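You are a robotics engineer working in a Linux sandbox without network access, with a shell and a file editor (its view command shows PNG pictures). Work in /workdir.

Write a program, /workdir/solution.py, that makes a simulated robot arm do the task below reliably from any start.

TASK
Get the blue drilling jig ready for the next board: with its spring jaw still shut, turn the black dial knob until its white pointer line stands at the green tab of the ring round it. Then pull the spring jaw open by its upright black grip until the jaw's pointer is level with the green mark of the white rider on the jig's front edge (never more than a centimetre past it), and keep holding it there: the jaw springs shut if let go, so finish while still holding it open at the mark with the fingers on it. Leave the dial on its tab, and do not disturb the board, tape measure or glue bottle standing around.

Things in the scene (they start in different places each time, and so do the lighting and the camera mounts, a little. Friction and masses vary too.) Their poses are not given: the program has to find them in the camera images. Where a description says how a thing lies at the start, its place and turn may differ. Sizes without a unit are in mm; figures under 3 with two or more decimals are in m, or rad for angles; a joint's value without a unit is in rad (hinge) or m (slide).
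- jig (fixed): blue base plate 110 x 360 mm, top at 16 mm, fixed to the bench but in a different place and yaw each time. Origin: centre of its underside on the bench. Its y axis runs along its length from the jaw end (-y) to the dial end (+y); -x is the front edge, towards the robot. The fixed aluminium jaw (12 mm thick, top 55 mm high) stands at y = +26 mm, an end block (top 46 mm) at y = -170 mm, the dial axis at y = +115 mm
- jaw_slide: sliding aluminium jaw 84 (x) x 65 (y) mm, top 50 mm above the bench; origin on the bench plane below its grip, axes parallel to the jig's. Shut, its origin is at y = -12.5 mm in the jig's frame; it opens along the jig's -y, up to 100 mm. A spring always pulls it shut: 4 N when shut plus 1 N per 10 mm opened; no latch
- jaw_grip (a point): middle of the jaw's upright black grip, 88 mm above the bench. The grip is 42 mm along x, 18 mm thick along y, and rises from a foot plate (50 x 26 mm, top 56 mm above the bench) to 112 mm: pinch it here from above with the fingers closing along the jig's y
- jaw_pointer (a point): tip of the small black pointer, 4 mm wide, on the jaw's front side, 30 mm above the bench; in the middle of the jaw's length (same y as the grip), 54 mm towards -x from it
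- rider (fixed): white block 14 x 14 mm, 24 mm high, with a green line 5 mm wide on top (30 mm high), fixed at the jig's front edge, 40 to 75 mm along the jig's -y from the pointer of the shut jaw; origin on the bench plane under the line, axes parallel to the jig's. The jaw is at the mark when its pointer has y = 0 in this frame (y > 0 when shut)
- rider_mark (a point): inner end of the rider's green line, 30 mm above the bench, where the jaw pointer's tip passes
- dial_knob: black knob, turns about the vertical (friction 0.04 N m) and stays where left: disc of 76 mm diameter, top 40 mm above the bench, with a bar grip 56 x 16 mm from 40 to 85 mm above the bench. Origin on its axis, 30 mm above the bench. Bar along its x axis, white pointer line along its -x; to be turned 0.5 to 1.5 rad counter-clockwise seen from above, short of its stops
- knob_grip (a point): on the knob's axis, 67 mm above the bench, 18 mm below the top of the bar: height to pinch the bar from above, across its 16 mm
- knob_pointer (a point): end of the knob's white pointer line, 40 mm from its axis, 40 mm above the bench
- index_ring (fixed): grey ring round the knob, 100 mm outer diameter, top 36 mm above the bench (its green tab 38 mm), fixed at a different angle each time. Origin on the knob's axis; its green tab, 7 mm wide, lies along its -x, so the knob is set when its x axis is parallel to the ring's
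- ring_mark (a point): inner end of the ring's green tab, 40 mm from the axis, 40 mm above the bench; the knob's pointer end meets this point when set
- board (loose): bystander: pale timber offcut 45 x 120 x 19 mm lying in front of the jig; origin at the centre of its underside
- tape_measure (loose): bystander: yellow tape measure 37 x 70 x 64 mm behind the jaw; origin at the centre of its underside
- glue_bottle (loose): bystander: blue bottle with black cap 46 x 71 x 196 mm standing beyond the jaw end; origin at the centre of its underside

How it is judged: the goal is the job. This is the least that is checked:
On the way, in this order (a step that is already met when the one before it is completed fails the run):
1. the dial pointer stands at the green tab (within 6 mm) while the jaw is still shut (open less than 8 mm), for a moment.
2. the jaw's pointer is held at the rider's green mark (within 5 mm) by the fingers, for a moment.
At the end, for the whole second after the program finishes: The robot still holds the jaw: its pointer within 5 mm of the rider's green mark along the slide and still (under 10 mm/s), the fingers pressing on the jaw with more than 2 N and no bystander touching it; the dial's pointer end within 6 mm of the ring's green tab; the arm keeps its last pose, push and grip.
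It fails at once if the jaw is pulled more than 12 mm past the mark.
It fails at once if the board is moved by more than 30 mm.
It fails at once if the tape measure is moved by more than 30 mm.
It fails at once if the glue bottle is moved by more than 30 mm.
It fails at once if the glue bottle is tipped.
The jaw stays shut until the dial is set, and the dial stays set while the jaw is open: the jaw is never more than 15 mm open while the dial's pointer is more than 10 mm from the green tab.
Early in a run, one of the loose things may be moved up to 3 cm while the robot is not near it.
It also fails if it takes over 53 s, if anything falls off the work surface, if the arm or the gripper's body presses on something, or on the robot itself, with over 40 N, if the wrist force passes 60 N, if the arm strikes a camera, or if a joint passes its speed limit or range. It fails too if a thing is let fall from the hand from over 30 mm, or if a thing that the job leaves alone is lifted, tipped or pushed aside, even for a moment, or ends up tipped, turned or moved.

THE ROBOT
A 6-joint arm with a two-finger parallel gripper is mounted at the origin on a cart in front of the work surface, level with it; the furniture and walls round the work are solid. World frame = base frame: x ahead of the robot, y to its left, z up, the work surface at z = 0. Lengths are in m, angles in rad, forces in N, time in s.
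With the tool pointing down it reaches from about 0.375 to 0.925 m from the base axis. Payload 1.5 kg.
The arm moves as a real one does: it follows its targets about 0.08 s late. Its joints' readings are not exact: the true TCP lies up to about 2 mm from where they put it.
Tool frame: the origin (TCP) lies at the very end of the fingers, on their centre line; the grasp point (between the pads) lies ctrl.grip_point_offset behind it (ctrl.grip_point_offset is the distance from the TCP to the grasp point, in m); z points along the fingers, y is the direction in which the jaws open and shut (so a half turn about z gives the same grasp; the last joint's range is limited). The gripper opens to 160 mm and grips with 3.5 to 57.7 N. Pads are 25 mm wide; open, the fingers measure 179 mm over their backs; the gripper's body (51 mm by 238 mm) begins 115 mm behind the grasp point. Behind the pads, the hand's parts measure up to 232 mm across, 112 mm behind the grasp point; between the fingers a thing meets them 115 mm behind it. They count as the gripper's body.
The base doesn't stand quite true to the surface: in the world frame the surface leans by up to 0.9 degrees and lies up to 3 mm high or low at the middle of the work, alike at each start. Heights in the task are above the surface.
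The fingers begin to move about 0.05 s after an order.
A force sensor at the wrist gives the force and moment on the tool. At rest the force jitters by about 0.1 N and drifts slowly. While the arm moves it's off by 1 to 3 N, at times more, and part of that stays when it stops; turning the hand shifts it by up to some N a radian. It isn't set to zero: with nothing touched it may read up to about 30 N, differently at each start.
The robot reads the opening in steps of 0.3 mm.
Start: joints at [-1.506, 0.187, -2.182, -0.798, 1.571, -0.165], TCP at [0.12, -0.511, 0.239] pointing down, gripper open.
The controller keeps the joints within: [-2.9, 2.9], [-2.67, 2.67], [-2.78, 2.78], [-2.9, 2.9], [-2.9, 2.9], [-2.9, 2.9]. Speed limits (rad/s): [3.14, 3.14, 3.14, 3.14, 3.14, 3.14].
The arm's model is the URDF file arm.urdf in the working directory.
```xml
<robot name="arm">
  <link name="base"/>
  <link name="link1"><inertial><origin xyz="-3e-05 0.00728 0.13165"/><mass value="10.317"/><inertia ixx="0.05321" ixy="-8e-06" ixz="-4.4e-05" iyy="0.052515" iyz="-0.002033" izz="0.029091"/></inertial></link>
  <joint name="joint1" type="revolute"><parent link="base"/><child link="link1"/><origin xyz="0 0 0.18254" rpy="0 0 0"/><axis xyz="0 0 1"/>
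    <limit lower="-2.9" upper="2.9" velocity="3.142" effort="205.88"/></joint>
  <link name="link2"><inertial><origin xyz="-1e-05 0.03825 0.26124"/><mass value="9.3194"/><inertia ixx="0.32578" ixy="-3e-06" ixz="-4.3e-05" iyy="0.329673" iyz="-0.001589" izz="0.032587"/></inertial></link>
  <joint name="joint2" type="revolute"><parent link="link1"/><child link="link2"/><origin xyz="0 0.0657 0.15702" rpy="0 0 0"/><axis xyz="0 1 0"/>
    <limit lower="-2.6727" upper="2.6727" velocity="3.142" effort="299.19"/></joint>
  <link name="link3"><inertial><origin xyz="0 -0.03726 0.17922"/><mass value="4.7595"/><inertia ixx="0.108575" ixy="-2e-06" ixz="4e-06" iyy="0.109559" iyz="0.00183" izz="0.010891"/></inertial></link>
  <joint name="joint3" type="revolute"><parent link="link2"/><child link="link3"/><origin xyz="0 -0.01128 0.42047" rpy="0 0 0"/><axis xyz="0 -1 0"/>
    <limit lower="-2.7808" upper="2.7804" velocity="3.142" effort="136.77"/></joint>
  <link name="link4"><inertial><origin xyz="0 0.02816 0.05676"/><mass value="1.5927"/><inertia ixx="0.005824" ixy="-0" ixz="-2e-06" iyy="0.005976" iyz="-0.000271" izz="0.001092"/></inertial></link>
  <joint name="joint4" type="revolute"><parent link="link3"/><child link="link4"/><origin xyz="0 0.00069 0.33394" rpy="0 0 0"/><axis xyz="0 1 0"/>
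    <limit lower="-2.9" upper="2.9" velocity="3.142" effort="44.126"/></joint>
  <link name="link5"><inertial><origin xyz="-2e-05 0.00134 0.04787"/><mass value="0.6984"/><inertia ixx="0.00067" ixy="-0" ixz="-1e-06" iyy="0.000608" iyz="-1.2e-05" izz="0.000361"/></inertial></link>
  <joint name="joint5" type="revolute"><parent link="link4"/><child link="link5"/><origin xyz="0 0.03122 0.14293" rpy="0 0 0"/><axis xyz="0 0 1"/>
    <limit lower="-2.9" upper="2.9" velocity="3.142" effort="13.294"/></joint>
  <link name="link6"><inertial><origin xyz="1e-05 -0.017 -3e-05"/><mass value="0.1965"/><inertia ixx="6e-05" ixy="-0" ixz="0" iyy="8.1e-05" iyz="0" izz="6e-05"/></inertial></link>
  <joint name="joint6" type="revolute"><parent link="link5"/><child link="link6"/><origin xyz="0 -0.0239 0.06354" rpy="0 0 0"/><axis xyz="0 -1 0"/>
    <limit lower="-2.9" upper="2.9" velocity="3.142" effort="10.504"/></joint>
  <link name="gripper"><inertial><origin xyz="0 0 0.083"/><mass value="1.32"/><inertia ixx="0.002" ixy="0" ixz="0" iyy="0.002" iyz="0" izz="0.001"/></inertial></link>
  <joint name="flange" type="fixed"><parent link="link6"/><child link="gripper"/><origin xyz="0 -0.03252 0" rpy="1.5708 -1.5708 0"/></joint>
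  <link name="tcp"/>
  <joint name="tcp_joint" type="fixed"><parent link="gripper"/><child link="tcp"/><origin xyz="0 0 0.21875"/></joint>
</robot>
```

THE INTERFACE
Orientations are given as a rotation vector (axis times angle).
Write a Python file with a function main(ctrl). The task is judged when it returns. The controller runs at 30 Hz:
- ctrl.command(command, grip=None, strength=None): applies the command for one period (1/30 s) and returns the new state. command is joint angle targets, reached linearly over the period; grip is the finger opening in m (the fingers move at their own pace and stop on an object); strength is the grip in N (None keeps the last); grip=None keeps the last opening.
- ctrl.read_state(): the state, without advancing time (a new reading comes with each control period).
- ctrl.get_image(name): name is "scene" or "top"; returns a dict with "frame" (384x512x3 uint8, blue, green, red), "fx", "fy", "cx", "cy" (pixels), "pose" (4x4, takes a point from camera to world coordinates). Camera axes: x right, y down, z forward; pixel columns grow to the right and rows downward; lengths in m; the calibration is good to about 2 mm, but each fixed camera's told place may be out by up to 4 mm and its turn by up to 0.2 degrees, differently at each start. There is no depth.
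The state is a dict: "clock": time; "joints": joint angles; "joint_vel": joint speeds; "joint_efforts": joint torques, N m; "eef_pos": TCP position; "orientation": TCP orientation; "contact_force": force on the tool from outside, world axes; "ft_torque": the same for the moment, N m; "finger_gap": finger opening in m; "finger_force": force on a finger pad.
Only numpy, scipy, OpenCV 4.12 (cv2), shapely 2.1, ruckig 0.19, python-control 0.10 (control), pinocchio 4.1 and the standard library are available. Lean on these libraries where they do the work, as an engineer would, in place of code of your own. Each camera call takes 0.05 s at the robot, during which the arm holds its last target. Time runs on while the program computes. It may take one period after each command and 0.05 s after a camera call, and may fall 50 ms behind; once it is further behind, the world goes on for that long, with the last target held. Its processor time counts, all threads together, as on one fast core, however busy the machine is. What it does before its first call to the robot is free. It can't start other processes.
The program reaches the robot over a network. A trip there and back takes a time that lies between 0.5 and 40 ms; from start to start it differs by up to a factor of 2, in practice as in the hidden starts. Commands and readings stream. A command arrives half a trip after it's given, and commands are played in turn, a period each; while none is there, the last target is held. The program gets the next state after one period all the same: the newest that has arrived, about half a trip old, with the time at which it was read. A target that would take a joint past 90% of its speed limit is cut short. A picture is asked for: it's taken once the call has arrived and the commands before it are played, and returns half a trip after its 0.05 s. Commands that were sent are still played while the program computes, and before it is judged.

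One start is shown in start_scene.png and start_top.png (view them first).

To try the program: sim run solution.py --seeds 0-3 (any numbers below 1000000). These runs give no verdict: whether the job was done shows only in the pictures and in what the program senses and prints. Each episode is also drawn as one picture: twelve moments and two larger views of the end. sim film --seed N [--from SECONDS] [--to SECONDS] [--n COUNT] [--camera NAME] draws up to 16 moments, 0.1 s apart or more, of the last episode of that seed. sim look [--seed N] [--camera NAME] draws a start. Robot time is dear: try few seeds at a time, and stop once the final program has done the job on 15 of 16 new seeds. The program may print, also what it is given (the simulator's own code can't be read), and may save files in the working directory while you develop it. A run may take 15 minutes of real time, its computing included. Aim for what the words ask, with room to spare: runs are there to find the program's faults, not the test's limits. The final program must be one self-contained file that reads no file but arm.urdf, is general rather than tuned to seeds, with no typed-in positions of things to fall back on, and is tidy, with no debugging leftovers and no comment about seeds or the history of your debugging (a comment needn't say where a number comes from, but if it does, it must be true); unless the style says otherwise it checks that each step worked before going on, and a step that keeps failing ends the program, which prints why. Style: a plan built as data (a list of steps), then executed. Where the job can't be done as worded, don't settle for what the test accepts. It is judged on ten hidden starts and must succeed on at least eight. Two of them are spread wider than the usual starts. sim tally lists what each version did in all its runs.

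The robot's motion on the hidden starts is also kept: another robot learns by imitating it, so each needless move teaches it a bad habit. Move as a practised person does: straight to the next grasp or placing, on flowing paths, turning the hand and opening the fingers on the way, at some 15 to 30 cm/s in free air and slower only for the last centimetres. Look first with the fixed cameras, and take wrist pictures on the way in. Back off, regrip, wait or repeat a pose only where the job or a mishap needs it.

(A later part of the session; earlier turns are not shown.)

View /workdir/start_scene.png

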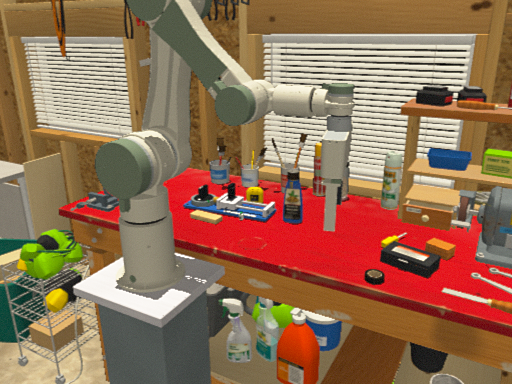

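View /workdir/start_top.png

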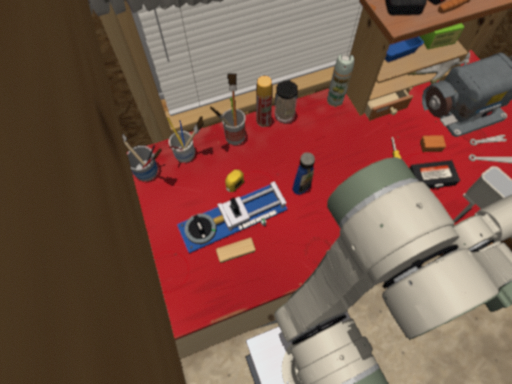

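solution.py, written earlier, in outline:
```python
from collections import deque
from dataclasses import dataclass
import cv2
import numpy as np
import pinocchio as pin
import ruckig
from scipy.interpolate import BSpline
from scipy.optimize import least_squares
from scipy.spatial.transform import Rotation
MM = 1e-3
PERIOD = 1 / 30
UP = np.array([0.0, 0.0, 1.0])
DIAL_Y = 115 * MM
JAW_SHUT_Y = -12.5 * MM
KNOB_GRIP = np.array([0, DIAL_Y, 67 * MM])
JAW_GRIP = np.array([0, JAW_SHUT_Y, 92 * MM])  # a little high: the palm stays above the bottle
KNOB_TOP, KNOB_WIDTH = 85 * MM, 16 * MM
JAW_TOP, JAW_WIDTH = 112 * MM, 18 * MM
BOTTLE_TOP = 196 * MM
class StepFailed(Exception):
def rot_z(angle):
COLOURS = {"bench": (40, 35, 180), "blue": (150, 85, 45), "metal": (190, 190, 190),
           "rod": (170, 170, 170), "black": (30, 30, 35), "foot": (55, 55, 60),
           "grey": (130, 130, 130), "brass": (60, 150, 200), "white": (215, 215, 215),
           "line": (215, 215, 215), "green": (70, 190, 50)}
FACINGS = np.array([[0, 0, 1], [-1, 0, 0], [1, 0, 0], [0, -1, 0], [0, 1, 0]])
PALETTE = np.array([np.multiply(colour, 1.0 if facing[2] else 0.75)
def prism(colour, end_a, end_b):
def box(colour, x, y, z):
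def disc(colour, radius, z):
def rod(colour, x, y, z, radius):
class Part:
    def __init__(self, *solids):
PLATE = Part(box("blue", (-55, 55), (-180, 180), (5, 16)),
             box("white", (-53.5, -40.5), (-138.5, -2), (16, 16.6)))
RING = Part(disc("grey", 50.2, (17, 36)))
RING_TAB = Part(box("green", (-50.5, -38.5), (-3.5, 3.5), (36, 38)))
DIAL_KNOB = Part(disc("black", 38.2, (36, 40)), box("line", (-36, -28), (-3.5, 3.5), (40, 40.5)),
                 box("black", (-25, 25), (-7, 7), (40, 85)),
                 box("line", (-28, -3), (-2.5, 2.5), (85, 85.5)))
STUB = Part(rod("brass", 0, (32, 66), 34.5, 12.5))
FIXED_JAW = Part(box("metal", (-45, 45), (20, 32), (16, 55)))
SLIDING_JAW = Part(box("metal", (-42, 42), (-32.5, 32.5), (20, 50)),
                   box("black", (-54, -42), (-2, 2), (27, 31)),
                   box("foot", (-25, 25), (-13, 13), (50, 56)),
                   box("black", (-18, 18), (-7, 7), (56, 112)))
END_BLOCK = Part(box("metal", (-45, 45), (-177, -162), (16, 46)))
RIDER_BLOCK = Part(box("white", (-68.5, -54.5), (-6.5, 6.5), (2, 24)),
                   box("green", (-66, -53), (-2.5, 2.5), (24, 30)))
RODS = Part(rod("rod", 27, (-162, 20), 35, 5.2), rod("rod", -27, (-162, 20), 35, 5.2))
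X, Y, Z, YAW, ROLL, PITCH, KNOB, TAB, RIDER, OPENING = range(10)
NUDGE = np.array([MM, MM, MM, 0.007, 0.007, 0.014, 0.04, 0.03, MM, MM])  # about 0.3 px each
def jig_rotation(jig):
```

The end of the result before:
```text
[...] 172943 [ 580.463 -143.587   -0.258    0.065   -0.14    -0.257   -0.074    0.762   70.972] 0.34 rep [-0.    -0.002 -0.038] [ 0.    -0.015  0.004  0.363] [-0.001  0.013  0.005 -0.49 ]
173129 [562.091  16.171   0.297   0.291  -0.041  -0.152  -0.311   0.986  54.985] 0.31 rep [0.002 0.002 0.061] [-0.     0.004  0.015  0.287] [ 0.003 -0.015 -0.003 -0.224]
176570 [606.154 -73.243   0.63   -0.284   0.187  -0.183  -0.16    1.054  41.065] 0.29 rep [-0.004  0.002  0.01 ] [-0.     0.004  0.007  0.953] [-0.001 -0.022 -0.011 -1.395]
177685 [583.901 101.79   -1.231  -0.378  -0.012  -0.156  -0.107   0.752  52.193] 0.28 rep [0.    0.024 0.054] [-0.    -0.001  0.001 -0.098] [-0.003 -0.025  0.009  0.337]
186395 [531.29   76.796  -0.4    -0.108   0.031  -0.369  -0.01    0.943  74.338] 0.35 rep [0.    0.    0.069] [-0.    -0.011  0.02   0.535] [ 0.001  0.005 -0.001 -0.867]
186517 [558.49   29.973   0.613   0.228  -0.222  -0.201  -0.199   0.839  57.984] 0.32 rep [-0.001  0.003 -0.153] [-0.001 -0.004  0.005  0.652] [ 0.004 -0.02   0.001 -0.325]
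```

```bash
cd /workdir; sim run dev/probe.py --seeds 0; cat > dev/pl.py <<'E'
import pickle,numpy as np
np.set_printoptions(precision=2,suppress=True,linewidth=220)
log,ims,jig=pickle.load(open('dev/probe.pkl','rb'))
f0=log[0][4]['contact_force']
for i,(tag,p,y,q,s,(mp,my)) in enumerate(log):
    if i%(8 if tag in('go','hop') else 3 if tag in ('turn','pull','idle') else 2)==0: print(f"{s['clock']:.2f} {tag:6}",p*1e3,(mp-p)*1e3,f"{my-y:.3f}",(s['joints']-q)*1e3,s['contact_force']-f0,f"{s['ft_torque'][2]:.3f} {s['finger_gap']*1e3:.1f} {s['finger_force']:.1f}")
E
python dev/pl.py
```

```text
seed 0: ran (15.89 s, 0.26 s of it while the program computed)
  peaks (forces smoothed over 0.04 s; joint_speed as a share of its limit): {'wrist_N': 13.06, 'joint_speed': 0.33}
  printed:
    [ 6.04637648e-01 -5.26287873e-02 -8.27968927e-04 -3.89804025e-01
      4.44030267e-03 -8.86399692e-03 -3.76029303e-01  9.88533173e-01
      4.19866173e-02  0.00000000e+00] 0.4
    knob 0.903808949218158 0.9885331728878682
    jaw 0.0382950286901061 0.0419866172945307
seed 0 drawn, picture: /workdir/pics/film_12_0.png
1 run
0.43 idle   [ 119.29 -505.5   245.26] [ 0.01 -0.01  0.01] 0.000 [ 0.    0.11  1.01  1.87  0.02 -0.  ] [0. 0. 0.] 0.080 159.9 0.0
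0.53 idle   [ 119.29 -505.5   245.26] [-0.2   1.53 -1.13] -0.000 [-0.14 -0.09  0.29  6.42 -0.12 -0.01] [-0.35 -0.5   0.74] 0.089 159.9 0.0
0.63 idle   [ 119.29 -505.5   245.26] [-0.36  4.83 -4.07] -0.000 [-0.08  0.48 -4.11 10.13 -0.01 -0.02] [-0.27  0.95 -1.59] 0.084 159.9 0.0
0.70 go     [ 119.31 -505.49  245.26] [-0.08  2.56 -2.06] 0.000 [ 0.03  0.05 -1.84  6.08  0.26 -0.07] [ 0.01 -0.45  0.73] 0.092 159.9 0.0
0.97 go     [ 129.38 -497.33  246.06] [-7.64 -5.89 -0.61] -0.002 [-15.72   9.42  11.01   2.95  -0.29 -13.31] [-1.04 -0.79 -0.3 ] 0.088 123.1 0.0
1.23 go     [ 170.17 -463.9   249.19] [-19.05 -15.36  -1.44] -0.009 [-42.95  21.19  20.88   0.49  -0.41 -33.88] [-0.7  -0.31 -0.26] 0.088 68.9 0.0
1.50 go     [ 226.84 -416.24  253.24] [-20.94 -18.14  -0.5 ] -0.019 [-53.76  15.83  13.53  -4.99  -0.01 -35.17] [0.13 0.67 0.01] 0.095 46.0 0.0
1.77 go     [ 283.08 -367.25  256.81] [-20.54 -18.32  -0.1 ] -0.026 [-57.75   6.31   3.45  -6.13   0.01 -31.77] [-0.51  1.05 -0.6 ] 0.093 46.0 0.0
2.03 go     [ 338.28 -317.06  259.71] [-20.39 -18.38  -0.07] -0.031 [-59.87  -3.76  -6.87  -6.09   0.06 -29.1 ] [0.3  0.22 0.3 ] 0.084 46.0 0.0
2.30 go     [ 392.17 -265.42  261.65] [-20.2  -18.57   0.55] -0.033 [-59.39 -14.63 -16.31  -5.01   0.17 -26.85] [-0.62  0.81  0.45] 0.081 46.0 0.0
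2.57 go     [ 444.29 -211.97  262.2 ] [-19.7  -19.25   1.  ] -0.031 [-56.85 -22.34 -23.79  -4.31   0.18 -25.41] [-0.76 -0.22  0.29] 0.075 46.0 0.0
2.83 go     [ 493.98 -156.28  260.52] [-18.85 -20.15   1.8 ] -0.027 [-53.01 -28.27 -29.54  -3.62   0.21 -25.6 ] [-0.77  0.53 -0.06] 0.072 46.0 0.0
3.10 go     [540.26 -97.99 254.88] [-17.56 -21.17   3.38] -0.020 [-48.68 -33.33 -32.97  -1.46   0.22 -28.22] [-0.51  0.64  0.38] 0.051 46.0 0.0
3.37 go     [582.97 -38.29 241.59] [-17.   -21.17   6.28] -0.010 [-43.19 -40.93 -35.39   6.19   0.25 -32.74] [-1.29 -0.78  0.02] 0.048 46.0 0.0
3.63 go     [622.19  17.26 211.79] [-14.8  -18.51  14.55] 0.001 [-33.41 -54.01 -31.25  22.52   0.34 -34.76] [-1.71 -0.04 -0.5 ] 0.045 46.0 0.0
3.90 go     [644.91  49.44 150.28] [-5.5  -5.82 27.22] 0.004 [ -9.92 -63.75  -3.3   58.58   0.65 -13.66] [-0.49  0.43 -0.04] 0.064 46.0 0.0
4.17 go     [647.72  53.41  89.1 ] [-1.01  1.56 17.57] 0.003 [  2.21 -40.61   3.17  47.24   0.31  -0.4 ] [-1.17 -0.78 -0.86] 0.058 46.0 0.0
4.43 go     [647.74  53.44  67.5 ] [-1.34  1.46  1.19] 0.002 [ 2.08 -4.98  0.03  9.84  0.22  0.23] [-1.52  0.07 -1.05] 0.066 46.0 0.0
4.57 settle [647.74  53.44  67.03] [-0.16  1.49 -0.11] 0.002 [2.19 0.08 0.36 0.85 0.26 0.22] [-1.12  0.03 -0.34] 0.054 46.0 0.0
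4.63 settle [647.74  53.44  67.03] [0.5  1.34 0.56] 0.002 [ 1.98 -0.35  0.7  -0.44  0.31  0.22] [-0.96  0.18  0.39] 0.068 46.0 0.0
4.70 settle [647.74  53.44  67.03] [0.27 0.98 0.41] 0.001 [ 1.45 -0.41  0.31 -0.22  0.22  0.22] [-1.66 -0.08 -0.17] 0.058 46.0 0.0
4.77 settle [647.74  53.44  67.03] [0.47 0.69 0.56] 0.001 [ 1.01 -0.47  0.52 -0.38  0.25  0.22] [-1.33 -0.17 -0.01] 0.058 46.0 0.0
4.83 settle [647.74  53.44  67.03] [0.5  0.44 0.59] 0.000 [ 0.63 -0.51  0.52 -0.38  0.24  0.22] [-1.25 -0.04 -0.03] 0.059 46.0 0.0
4.90 settle [647.74  53.44  67.03] [0.37 0.26 0.44] 0.000 [ 0.37 -0.4   0.37 -0.26  0.16  0.22] [-1.37 -0.02 -0.27] 0.058 46.0 0.0
4.97 pinch  [647.74  53.44  67.03] [0.54 0.13 0.6 ] -0.000 [ 0.2  -0.51  0.53 -0.4   0.12  0.23] [-1.21  0.04  0.03] 0.067 46.0 0.0
5.03 pinch  [647.74  53.44  67.03] [0.46 0.06 0.52] -0.000 [ 0.1  -0.47  0.45 -0.34  0.09  0.22] [-1.26 -0.03 -0.23] 0.058 44.7 0.0
5.10 pinch  [647.74  53.44  67.03] [0.33 0.02 0.43] -0.000 [ 0.04 -0.46  0.21 -0.32  0.06  0.22] [-1.41 -0.03 -0.22] 0.058 34.8 0.0
5.17 pinch  [647.74  53.44  67.03] [0.3  0.01 0.43] -0.000 [ 0.01 -0.47  0.14 -0.34  0.07  0.22] [-1.38 -0.2  -0.14] 0.061 22.5 0.0
5.23 pinch  [647.85  53.56  67.03] [0.62 0.41 0.54] 0.000 [-0.08 -0.28  0.45 -1.    1.87 -0.14] [ 2.35  0.69 -2.78] 0.071 16.0 24.9
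5.30 pinch  [647.94  53.65  67.03] [0.5  0.32 0.56] 0.000 [-0.3  -0.46 -0.08 -1.43  2.05 -0.32] [ 4.33  0.83 -5.73] 0.069 16.0 24.9
5.37 pinch  [648.04  53.76  67.03] [0.39 0.22 0.57] 0.000 [-0.42 -0.58 -0.46 -1.7   1.91 -0.47] [ 4.65  0.8  -6.03] 0.075 16.0 24.9
5.43 pinch  [648.15  53.87  67.03] [0.29 0.1  0.56] 0.000 [-0.62 -0.68 -0.82 -1.96  1.95 -0.66] [ 4.25  0.96 -5.63] 0.066 16.0 24.9
5.50 pinch  [648.25  53.98  67.03] [ 0.2  -0.01  0.56] 0.000 [-0.77 -0.79 -1.18 -2.21  1.9  -0.84] [ 3.99  0.85 -5.27] 0.069 16.0 24.9
5.57 pinch  [648.35  54.08  67.03] [ 0.11 -0.11  0.55] -0.000 [-0.95 -0.88 -1.44 -2.32  1.92 -0.91] [ 3.03  0.85 -4.09] 0.086 16.0 24.9
5.63 pinch  [648.43  54.17  67.03] [ 0.05 -0.2   0.53] -0.000 [-1.01 -0.98 -1.38 -1.85  1.72 -0.79] [ 1.74  1.13 -2.43] 0.098 16.0 24.9
5.70 pinch  [648.5   54.23  67.03] [ 0.01 -0.27  0.52] -0.000 [-1.06 -1.05 -1.22 -1.3   1.57 -0.64] [ 0.13  1.34 -0.56] 0.096 16.0 24.9
5.77 pinch  [648.53  54.27  67.03] [-0.   -0.31  0.51] -0.001 [-1.06 -1.08 -1.05 -0.86  1.43 -0.51] [-1.15  1.46  1.1 ] 0.101 16.0 24.9
5.83 pinch  [648.54  54.28  67.03] [-0.   -0.32  0.49] -0.001 [-0.89 -1.06 -0.87 -0.56  0.96 -0.37] [-2.32  1.41  2.54] 0.109 16.0 24.9
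5.90 pinch  [648.54  54.28  67.03] [ 0.02 -0.32  0.48] -0.000 [-0.65 -1.   -0.7  -0.38  0.4  -0.24] [-3.3   1.18  3.97] 0.092 16.0 24.9
5.97 pinch  [648.54  54.28  67.03] [ 0.03 -0.3   0.48] -0.000 [-0.48 -0.96 -0.58 -0.28  0.04 -0.16] [-4.16  0.96  5.22] 0.097 16.0 24.9
6.03 pinch  [648.52  54.25  67.03] [ 0.07 -0.27  0.47] -0.000 [-0.32 -0.89 -0.41 -0.18 -0.24 -0.08] [-4.9   0.92  6.11] 0.087 16.0 24.9
6.10 pinch  [648.48  54.21  67.03] [ 0.11 -0.23  0.47] -0.000 [-0.23 -0.84 -0.28 -0.11 -0.31 -0.02] [-4.95  0.97  6.23] 0.089 16.0 24.9
6.17 pinch  [648.44  54.17  67.03] [ 0.14 -0.19  0.47] -0.000 [-0.17 -0.8  -0.14 -0.   -0.29  0.05] [-5.07  0.93  6.23] 0.080 16.0 24.9
6.23 pinch  [648.4   54.13  67.03] [ 0.18 -0.16  0.47] -0.000 [-0.1  -0.76  0.    0.09 -0.3   0.11] [-5.01  0.9   6.23] 0.092 16.0 24.9
6.33 turn   [648.25  54.12  67.03] [ 0.33 -0.15  0.47] -0.001 [-0.08 -0.6   0.49  0.43 -0.3   0.76] [-4.95  0.87  6.15] 0.088 16.0 24.9
6.43 turn   [648.07  54.15  67.03] [ 0.52 -0.17  0.47] -0.009 [-0.1  -0.39  1.13  0.85 -0.29  9.28] [-5.04  0.9   6.13] 0.056 16.0 24.9
6.53 turn   [647.87  54.17  67.03] [ 0.74 -0.17  0.47] -0.029 [-0.13 -0.17  1.79  1.24 -0.18 28.66] [-4.8   0.77  5.84] 0.016 16.0 24.9
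6.63 turn   [647.73  54.19  67.03] [ 0.94 -0.09  0.48] -0.053 [-0.14  0.06  2.27  1.29  0.17 53.19] [-2.67  1.27  4.27] 0.001 16.0 24.9
6.73 turn   [647.72  54.24  67.03] [1.08 0.03 0.5 ] -0.078 [-0.15  0.22  2.31  0.72  0.72 77.81] [-0.42  1.48  1.88] -0.009 16.0 24.9
6.83 turn   [647.79  54.31  67.03] [1.17 0.23 0.53] -0.095 [-0.18  0.33  2.27  0.22  1.54 95.31] [ 2.43  2.07 -0.88] -0.032 16.0 24.9
6.93 turn   [648.03  54.42  67.03] [1.1  0.48 0.55] -0.102 [ -0.13   0.27   1.72  -0.63   2.34 101.51] [ 5.06  2.79 -3.69] -0.049 16.0 24.9
7.03 turn   [648.41  54.56  67.03] [0.91 0.73 0.55] -0.102 [ -0.03   0.12   0.81  -1.71   2.98 102.29] [ 5.83  2.64 -3.76] -0.050 16.0 24.9
7.13 turn   [648.74  54.72  67.03] [0.77 0.98 0.54] -0.102 [  0.23   0.02   0.33  -2.12   3.29 102.3 ] [ 2.49  3.73 -1.41] -0.057 16.0 24.9
7.23 turn   [648.91  54.93  67.03] [0.74 1.2  0.53] -0.102 [  0.45  -0.01   0.38  -1.89   3.58 102.26] [ 1.12  4.44 -0.6 ] -0.068 16.0 24.9
7.33 turn   [649.01  55.15  67.03] [0.73 1.42 0.51] -0.102 [  0.63   0.     0.51  -1.63   3.97 102.26] [ 0.74  3.83 -0.11] -0.077 16.0 24.9
7.43 turn   [649.1   55.37  67.03] [0.68 1.65 0.51] -0.101 [  0.83  -0.05   0.44  -1.57   4.34 102.26] [ 0.2   4.58 -0.18] -0.093 16.0 24.9
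7.53 turn   [649.14  55.61  67.03] [0.64 1.84 0.49] -0.101 [  0.98  -0.08   0.44  -1.39   4.7  102.24] [-0.63  4.9   0.98] -0.096 16.0 25.0
7.63 turn   [649.14  55.87  67.03] [0.58 2.03 0.49] -0.101 [  1.16  -0.15   0.4   -1.22   4.97 102.24] [-1.67  4.79  1.27] -0.101 16.0 25.0
7.73 turn   [649.13  56.13  67.03] [0.5  2.21 0.47] -0.099 [  1.32  -0.22   0.29  -1.09   5.22 100.1 ] [-2.66  5.24  2.42] -0.106 16.0 25.0
7.83 turn   [649.06  56.41  67.03] [0.44 2.35 0.45] -0.087 [ 1.46 -0.27  0.32 -0.78  5.4  88.27] [-3.61  5.25  3.65] -0.118 16.0 25.0
7.93 turn   [648.91  56.69  67.03] [0.46 2.43 0.44] -0.065 [ 1.6  -0.25  0.58 -0.34  5.35 66.33] [-5.37  5.19  5.12] -0.119 16.0 25.0
8.03 turn   [648.65  56.95  67.03] [0.61 2.42 0.42] -0.040 [ 1.69 -0.07  1.24  0.3   5.15 41.49] [-7.15  4.36  6.86] -0.123 16.0 25.0
8.13 turn   [648.31  57.19  67.03] [0.85 2.33 0.41] -0.017 [ 1.69  0.19  2.1   0.93  4.85 18.44] [-7.39  4.11  7.48] -0.124 16.0 25.0
8.23 turn   [648.01  57.4   67.03] [1.09 2.19 0.42] -0.003 [1.58 0.47 2.72 1.08 4.62 4.98] [-5.5   3.8   7.05] -0.109 16.0 25.1
8.30 hold   [647.87  57.53  67.03] [1.21 2.08 0.42] -0.001 [1.48 0.63 2.81 0.68 4.45 2.14] [-4.58  3.53  6.33] -0.106 16.0 25.0
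8.37 hold   [647.77  57.64  67.03] [1.29 1.97 0.43] -0.000 [1.39 0.76 2.84 0.3  4.27 1.46] [-3.92  3.23  5.71] -0.103 16.0 25.0
8.43 hold   [647.69  57.75  67.03] [1.35 1.87 0.43] 0.000 [1.3  0.86 2.87 0.03 4.11 1.27] [-3.37  3.02  5.28] -0.105 16.0 25.0
8.50 hold   [647.63  57.85  67.03] [1.4  1.78 0.43] 0.000 [ 1.23  0.93  2.9  -0.15  3.97  1.1 ] [-2.68  2.96  4.75] -0.100 16.0 25.0
8.57 hold   [647.61  57.94  67.03] [1.42 1.68 0.44] 0.000 [ 1.13  0.94  2.88 -0.27  3.84  0.94] [-2.1   2.78  3.96] -0.109 16.0 25.0
8.63 hold   [647.6   58.03  67.03] [1.43 1.6  0.44] 0.000 [ 1.07  0.96  2.83 -0.38  3.69  0.79] [-1.87  2.56  3.59] -0.094 16.0 25.0
8.70 open   [647.6   58.03  67.03] [1.43 1.61 0.45] 0.000 [ 1.15  0.96  2.83 -0.42  3.51  0.79] [-1.76  2.47  3.57] -0.098 16.0 25.0
8.77 open   [647.6   58.03  67.03] [ 0.12 -0.65 -0.67] -0.000 [ 0.29  1.52  1.56  1.13 -3.14  0.35] [-2.35 -2.68 -0.58] -0.039 21.5 0.0
8.83 open   [647.6   58.03  67.03] [-0.48 -1.   -1.09] -0.001 [-0.24  1.59  0.53  1.22 -3.29  0.38] [-2.79 -2.97 -0.63] -0.040 33.1 0.0
8.90 open   [647.6   58.03  67.03] [-0.26  0.28 -0.7 ] 0.001 [ 0.99  1.15  0.63  0.87 -1.38  0.35] [-2.32 -1.36  0.2 ] -0.040 42.6 0.0
8.97 open   [647.6   58.03  67.03] [-0.46 -0.62 -0.88] -0.001 [-0.14  1.16  0.31  1.15 -2.09  0.38] [-2.9  -3.41 -0.11] -0.042 45.0 0.0
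9.23 hop    [647.59  58.02  76.36] [-0.52  0.27 -7.8 ] 0.000 [  0.5   17.06  -0.08 -15.61  -0.29   0.19] [-2.64 -2.03 -0.79] -0.042 46.0 0.0
9.50 hop    [646.96  56.42 114.97] [ -0.36   1.67 -16.09] 0.007 [  2.63  34.97  -3.62 -37.65  -0.16  -4.02] [-2.87 -2.33 -0.2 ] -0.044 46.0 0.0
9.77 hop    [640.59  40.33 152.8 ] [  3.9   10.62 -10.61] 0.092 [ 16.87  28.97   6.65 -25.33   0.29 -75.16] [-2.53 -1.07 -0.06] -0.025 46.0 0.0
10.03 hop    [625.95   3.32 166.51] [ 6.89 15.79  0.61] 0.130 [  26.45    9.93   17.73    1.81    0.01 -103.6 ] [-2.15 -0.21 -0.55] -0.019 46.0 0.0
10.30 hop    [610.35 -36.1  163.98] [ 6.13 15.5   5.13] 0.113 [ 26.94  -2.68  17.82  17.38  -0.03 -85.77] [-2.15 -1.23  0.63] -0.003 46.0 0.0
10.57 hop    [599.84 -62.66 136.34] [ 4.14  5.32 20.12] 0.039 [ 10.52 -40.47  14.04  45.3   -0.52 -28.62] [-2.18 -1.91  1.49] 0.023 46.0 0.0
10.83 hop    [599.07 -64.59  98.85] [ 0.61  0.08 14.63] 0.001 [  0.4  -35.     3.01  35.23  -0.02  -0.32] [-2.11 -0.83 -0.71] 0.035 46.0 0.0
11.10 hop    [599.07 -64.6   91.07] [0.26 0.21 1.21] 0.001 [ 0.45 -2.66  0.46  2.59 -0.   -0.31] [-2.02 -0.73 -0.64] 0.030 46.0 0.0
11.17 settle [599.07 -64.6   91.07] [0.75 0.1  1.41] 0.001 [ 0.49 -2.26  0.65  0.72 -0.01 -0.26] [-2.26 -0.43 -0.2 ] 0.032 46.0 0.0
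11.23 settle [599.07 -64.6   91.07] [1.05 0.07 1.7 ] 0.001 [ 0.53 -2.41  0.8   0.02  0.03 -0.19] [-1.83 -0.38  0.12] 0.024 46.0 0.0
11.30 settle [599.07 -64.6   91.07] [0.81 0.08 1.48] 0.001 [ 0.47 -2.26  0.52  0.19 -0.01 -0.14] [-2.27 -0.57 -0.25] 0.020 46.0 0.0
11.37 settle [599.07 -64.6   91.07] [0.82 0.01 1.45] 0.000 [ 0.36 -2.16  0.5   0.02  0.01 -0.11] [-2.12 -0.51  0.09] 0.043 46.0 0.0
11.43 settle [599.07 -64.6   91.07] [ 0.6  -0.03  1.1 ] 0.000 [ 0.2  -1.68  0.37  0.1  -0.01 -0.08] [-2.   -0.49 -0.31] 0.034 46.0 0.0
11.72 pinch  [599.07 -64.6   91.07] [ 0.07 -0.02  0.14] 0.000 [-0.   -0.23  0.08  0.1   0.   -0.02] [-1.9  -0.47  0.02] 0.040 46.0 0.0
11.79 pinch  [599.07 -64.6   91.07] [ 0.04 -0.01  0.08] 0.000 [-0.   -0.14  0.06  0.1   0.01 -0.02] [-1.85 -0.44 -0.19] 0.030 40.2 0.0
11.86 pinch  [599.07 -64.6   91.07] [ 0.02 -0.01  0.04] 0.000 [-0.   -0.08  0.05  0.1   0.   -0.02] [-1.86 -0.38  0.04] 0.024 29.0 0.0
11.93 pinch  [599.07 -64.6   91.07] [0.75 2.09 0.05] -0.002 [ 0.5   0.23  0.51 -0.07  7.27  2.49] [-1.33  3.51  2.66] -0.289 18.1 25.1
11.99 pinch  [599.13 -64.47  91.07] [0.72 2.1  0.07] -0.002 [ 0.21  0.17  0.2  -0.46  7.92  2.11] [ 2.43  3.67 -3.19] -0.213 18.1 25.0
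12.06 pinch  [599.19 -64.32  91.07] [0.54 1.64 0.06] -0.002 [-0.05  0.1   0.   -0.53  6.65  1.81] [ 0.11  2.23 -0.7 ] -0.198 18.1 25.0
12.12 pinch  [599.24 -64.2   91.07] [0.55 1.68 0.06] -0.002 [-0.19  0.09 -0.08 -0.64  7.12  1.67] [ 1.4   2.87 -1.93] -0.206 18.1 25.0
12.19 pinch  [599.3  -64.05  91.07] [0.44 1.39 0.06] -0.002 [-0.34  0.03 -0.24 -0.74  6.29  1.43] [ 1.08  3.19 -1.55] -0.208 18.1 25.0
12.26 pinch  [599.36 -63.89  91.07] [0.29 1.02 0.06] -0.002 [-0.66 -0.06 -0.45 -0.81  5.52  1.1 ] [ 0.55  3.64 -0.89] -0.212 18.1 25.0
12.32 pinch  [599.43 -63.73  91.07] [0.16 0.7  0.06] -0.002 [-0.91 -0.13 -0.63 -0.89  4.78  0.72] [ 0.06  3.81 -0.46] -0.200 18.1 25.0
12.39 pinch  [599.49 -63.57  91.07] [0.05 0.44 0.05] -0.001 [-1.04 -0.18 -0.79 -0.99  4.03  0.44] [ 0.08  3.7  -0.43] -0.207 18.1 25.0
12.46 pinch  [599.56 -63.42  91.07] [-0.01  0.28  0.05] -0.001 [-0.99 -0.19 -0.9  -1.13  3.25  0.24] [ 0.22  3.55 -0.58] -0.220 18.1 25.1
12.53 pinch  [599.62 -63.26  91.07] [-0.08  0.13  0.05] -0.001 [-0.92 -0.19 -1.01 -1.31  2.5   0.05] [ 0.23  3.36 -0.14] -0.230 18.1 25.1
12.59 pinch  [599.68 -63.12  91.07] [-0.13 -0.01  0.05] -0.001 [-0.85 -0.22 -0.98 -1.18  1.75 -0.13] [-0.15  3.2   0.37] -0.240 18.1 25.1
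12.66 pinch  [599.73 -62.99  91.07] [-0.18 -0.14  0.05] -0.000 [-0.77 -0.26 -0.85 -0.81  1.06 -0.29] [-0.69  3.    1.19] -0.260 18.1 25.1
12.72 pinch  [599.78 -62.87  91.07] [-0.17 -0.11  0.05] -0.000 [-0.65 -0.28 -0.72 -0.57  0.89 -0.22] [-1.04  3.14  1.35] -0.259 18.1 25.1
12.79 pinch  [599.83 -62.75  91.07] [-0.14 -0.07  0.05] -0.000 [-0.51 -0.27 -0.61 -0.43  0.77 -0.19] [-1.29  3.35  1.62] -0.257 18.1 25.1
12.86 pinch  [599.88 -62.62  91.07] [-0.14 -0.06  0.05] -0.000 [-0.44 -0.27 -0.55 -0.33  0.64 -0.18] [-1.57  3.27  1.94] -0.273 18.1 25.2
12.96 pull   [599.79 -62.86  91.07] [0.04 0.38 0.05] -0.000 [ 0.39 -0.14 -0.08  0.04  0.53  0.52] [-1.83  3.38  2.53] -0.270 18.1 25.2
13.06 pull   [599.12 -64.47  91.06] [0.72 2.03 0.06] -0.000 [3.31 0.35 1.52 1.16 0.67 3.44] [-1.9   3.56  2.53] -0.278 18.1 25.2
13.16 pull   [597.41 -68.64  91.03] [2.36 6.01 0.08] 0.001 [9.82 1.42 5.23 3.86 2.12 8.67] [-2.16  6.12  4.45] -0.424 18.1 25.1
13.26 pull   [594.7  -75.24  90.97] [3.63 8.99 0.11] 0.002 [15.08  2.26  7.66  5.18  2.5  13.47] [-4.72  7.17  8.6 ] -0.453 18.1 25.1
13.36 pull   [591.49 -83.06  90.91] [ 4.32 10.58  0.15] 0.002 [17.71  2.52  8.57  5.64  3.26 16.08] [-3.57  7.55  8.14] -0.468 18.1 25.1
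13.46 pull   [588.35 -90.7   90.85] [ 4.36 10.56  0.18] 0.001 [17.46  2.3   8.07  5.31  4.02 16.06] [-3.63  8.4   8.68] -0.459 18.1 25.1
13.56 pull   [585.86 -96.77  90.8 ] [3.77 9.04 0.19] 0.001 [14.5   1.76  6.47  4.24  4.63 13.39] [-3.59  8.59  8.33] -0.445 18.1 25.1
13.66 pull   [ 584.43 -100.23   90.77] [2.7  6.33 0.19] 0.001 [9.44 1.05 4.2  2.69 4.95 8.66] [-3.63  8.66  8.76] -0.428 18.1 25.1
13.76 pull   [ 583.97 -101.36   90.76] [1.71 3.85 0.19] 0.001 [4.88 0.47 2.32 1.39 5.04 4.25] [-3.48  8.94  8.91] -0.421 18.1 25.1
13.86 pull   [ 583.93 -101.46   90.76] [1.29 2.83 0.18] 0.001 [2.98 0.25 1.53 0.81 5.1  2.19] [-3.53  9.14  8.83] -0.423 18.1 25.1
13.93 end    [ 583.93 -101.46   90.76] [1.28 2.8  0.18] 0.001 [2.96 0.25 1.49 0.74 5.   1.96] [-3.29  9.12  8.79] -0.432 18.1 25.1
13.99 end    [ 583.93 -101.46   90.76] [1.28 2.8  0.18] 0.001 [2.93 0.25 1.48 0.73 5.07 1.91] [-3.37  9.21  8.84] -0.445 18.1 25.1
14.06 end    [ 583.93 -101.46   90.76] [1.27 2.8  0.18] 0.001 [2.97 0.26 1.48 0.73 4.99 1.91] [-3.34  9.22  8.69] -0.453 18.1 25.1
14.12 end    [ 583.93 -101.46   90.76] [1.28 2.8  0.18] 0.001 [2.93 0.25 1.48 0.74 5.07 1.9 ] [-3.4   9.27  8.74] -0.434 18.1 25.1
14.19 end    [ 583.93 -101.46   90.76] [1.27 2.79 0.18] 0.001 [2.95 0.25 1.48 0.73 5.01 1.9 ] [-3.33  9.15  8.73] -0.449 18.1 25.1
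14.26 end    [ 583.93 -101.46   90.76] [1.27 2.8  0.18] 0.001 [2.94 0.25 1.48 0.74 5.04 1.9 ] [-3.38  9.21  8.71] -0.452 18.1 25.1
14.32 end    [ 583.93 -101.46   90.76] [1.28 2.79 0.18] 0.001 [2.94 0.25 1.48 0.74 5.03 1.91] [-3.29  9.26  8.69] -0.444 18.1 25.1
```

View /workdir/pics/film_12_0.png

```bash
cd /workdir; cat > dev/v3.py <<'E'
import sys,pickle; sys.path.insert(0,'.')
from solution import *
log,ims,jig=pickle.load(open('dev/probe.pkl','rb'))
class C:
    def __init__(s,d): s.d=d
    def get_image(s,n): return s.d[n]
rows=[]
for k in ims:
    j=jig.copy(); j[KNOB]=j[TAB]; j[OPENING]=j[RIDER]*(k=='jaw'); r=[]
    for n in('scene','top'):
        v=View(C(ims[k]),n); v.frame_jig(j); (l,t),(w,h)=v.corner,v.size
        if n=='scene': refine([v],j,[],1); refine([v],j,[]); r.append(v.render(j)[:57,:100])
        r.append(v.frame[t:t+57,l:l+w][:,:100])
    rows.append(np.hstack([np.pad(x,((0,57-x.shape[0]),(0,100-x.shape[1]),(0,0))) for x in r]))
cv2.imwrite('dev/v.png',cv2.resize(np.vstack(rows).astype('u1'),None,fx=6.5,fy=6.5,interpolation=cv2.INTER_NEAREST))
E
python dev/v3.py
```

View /workdir/dev/v.png

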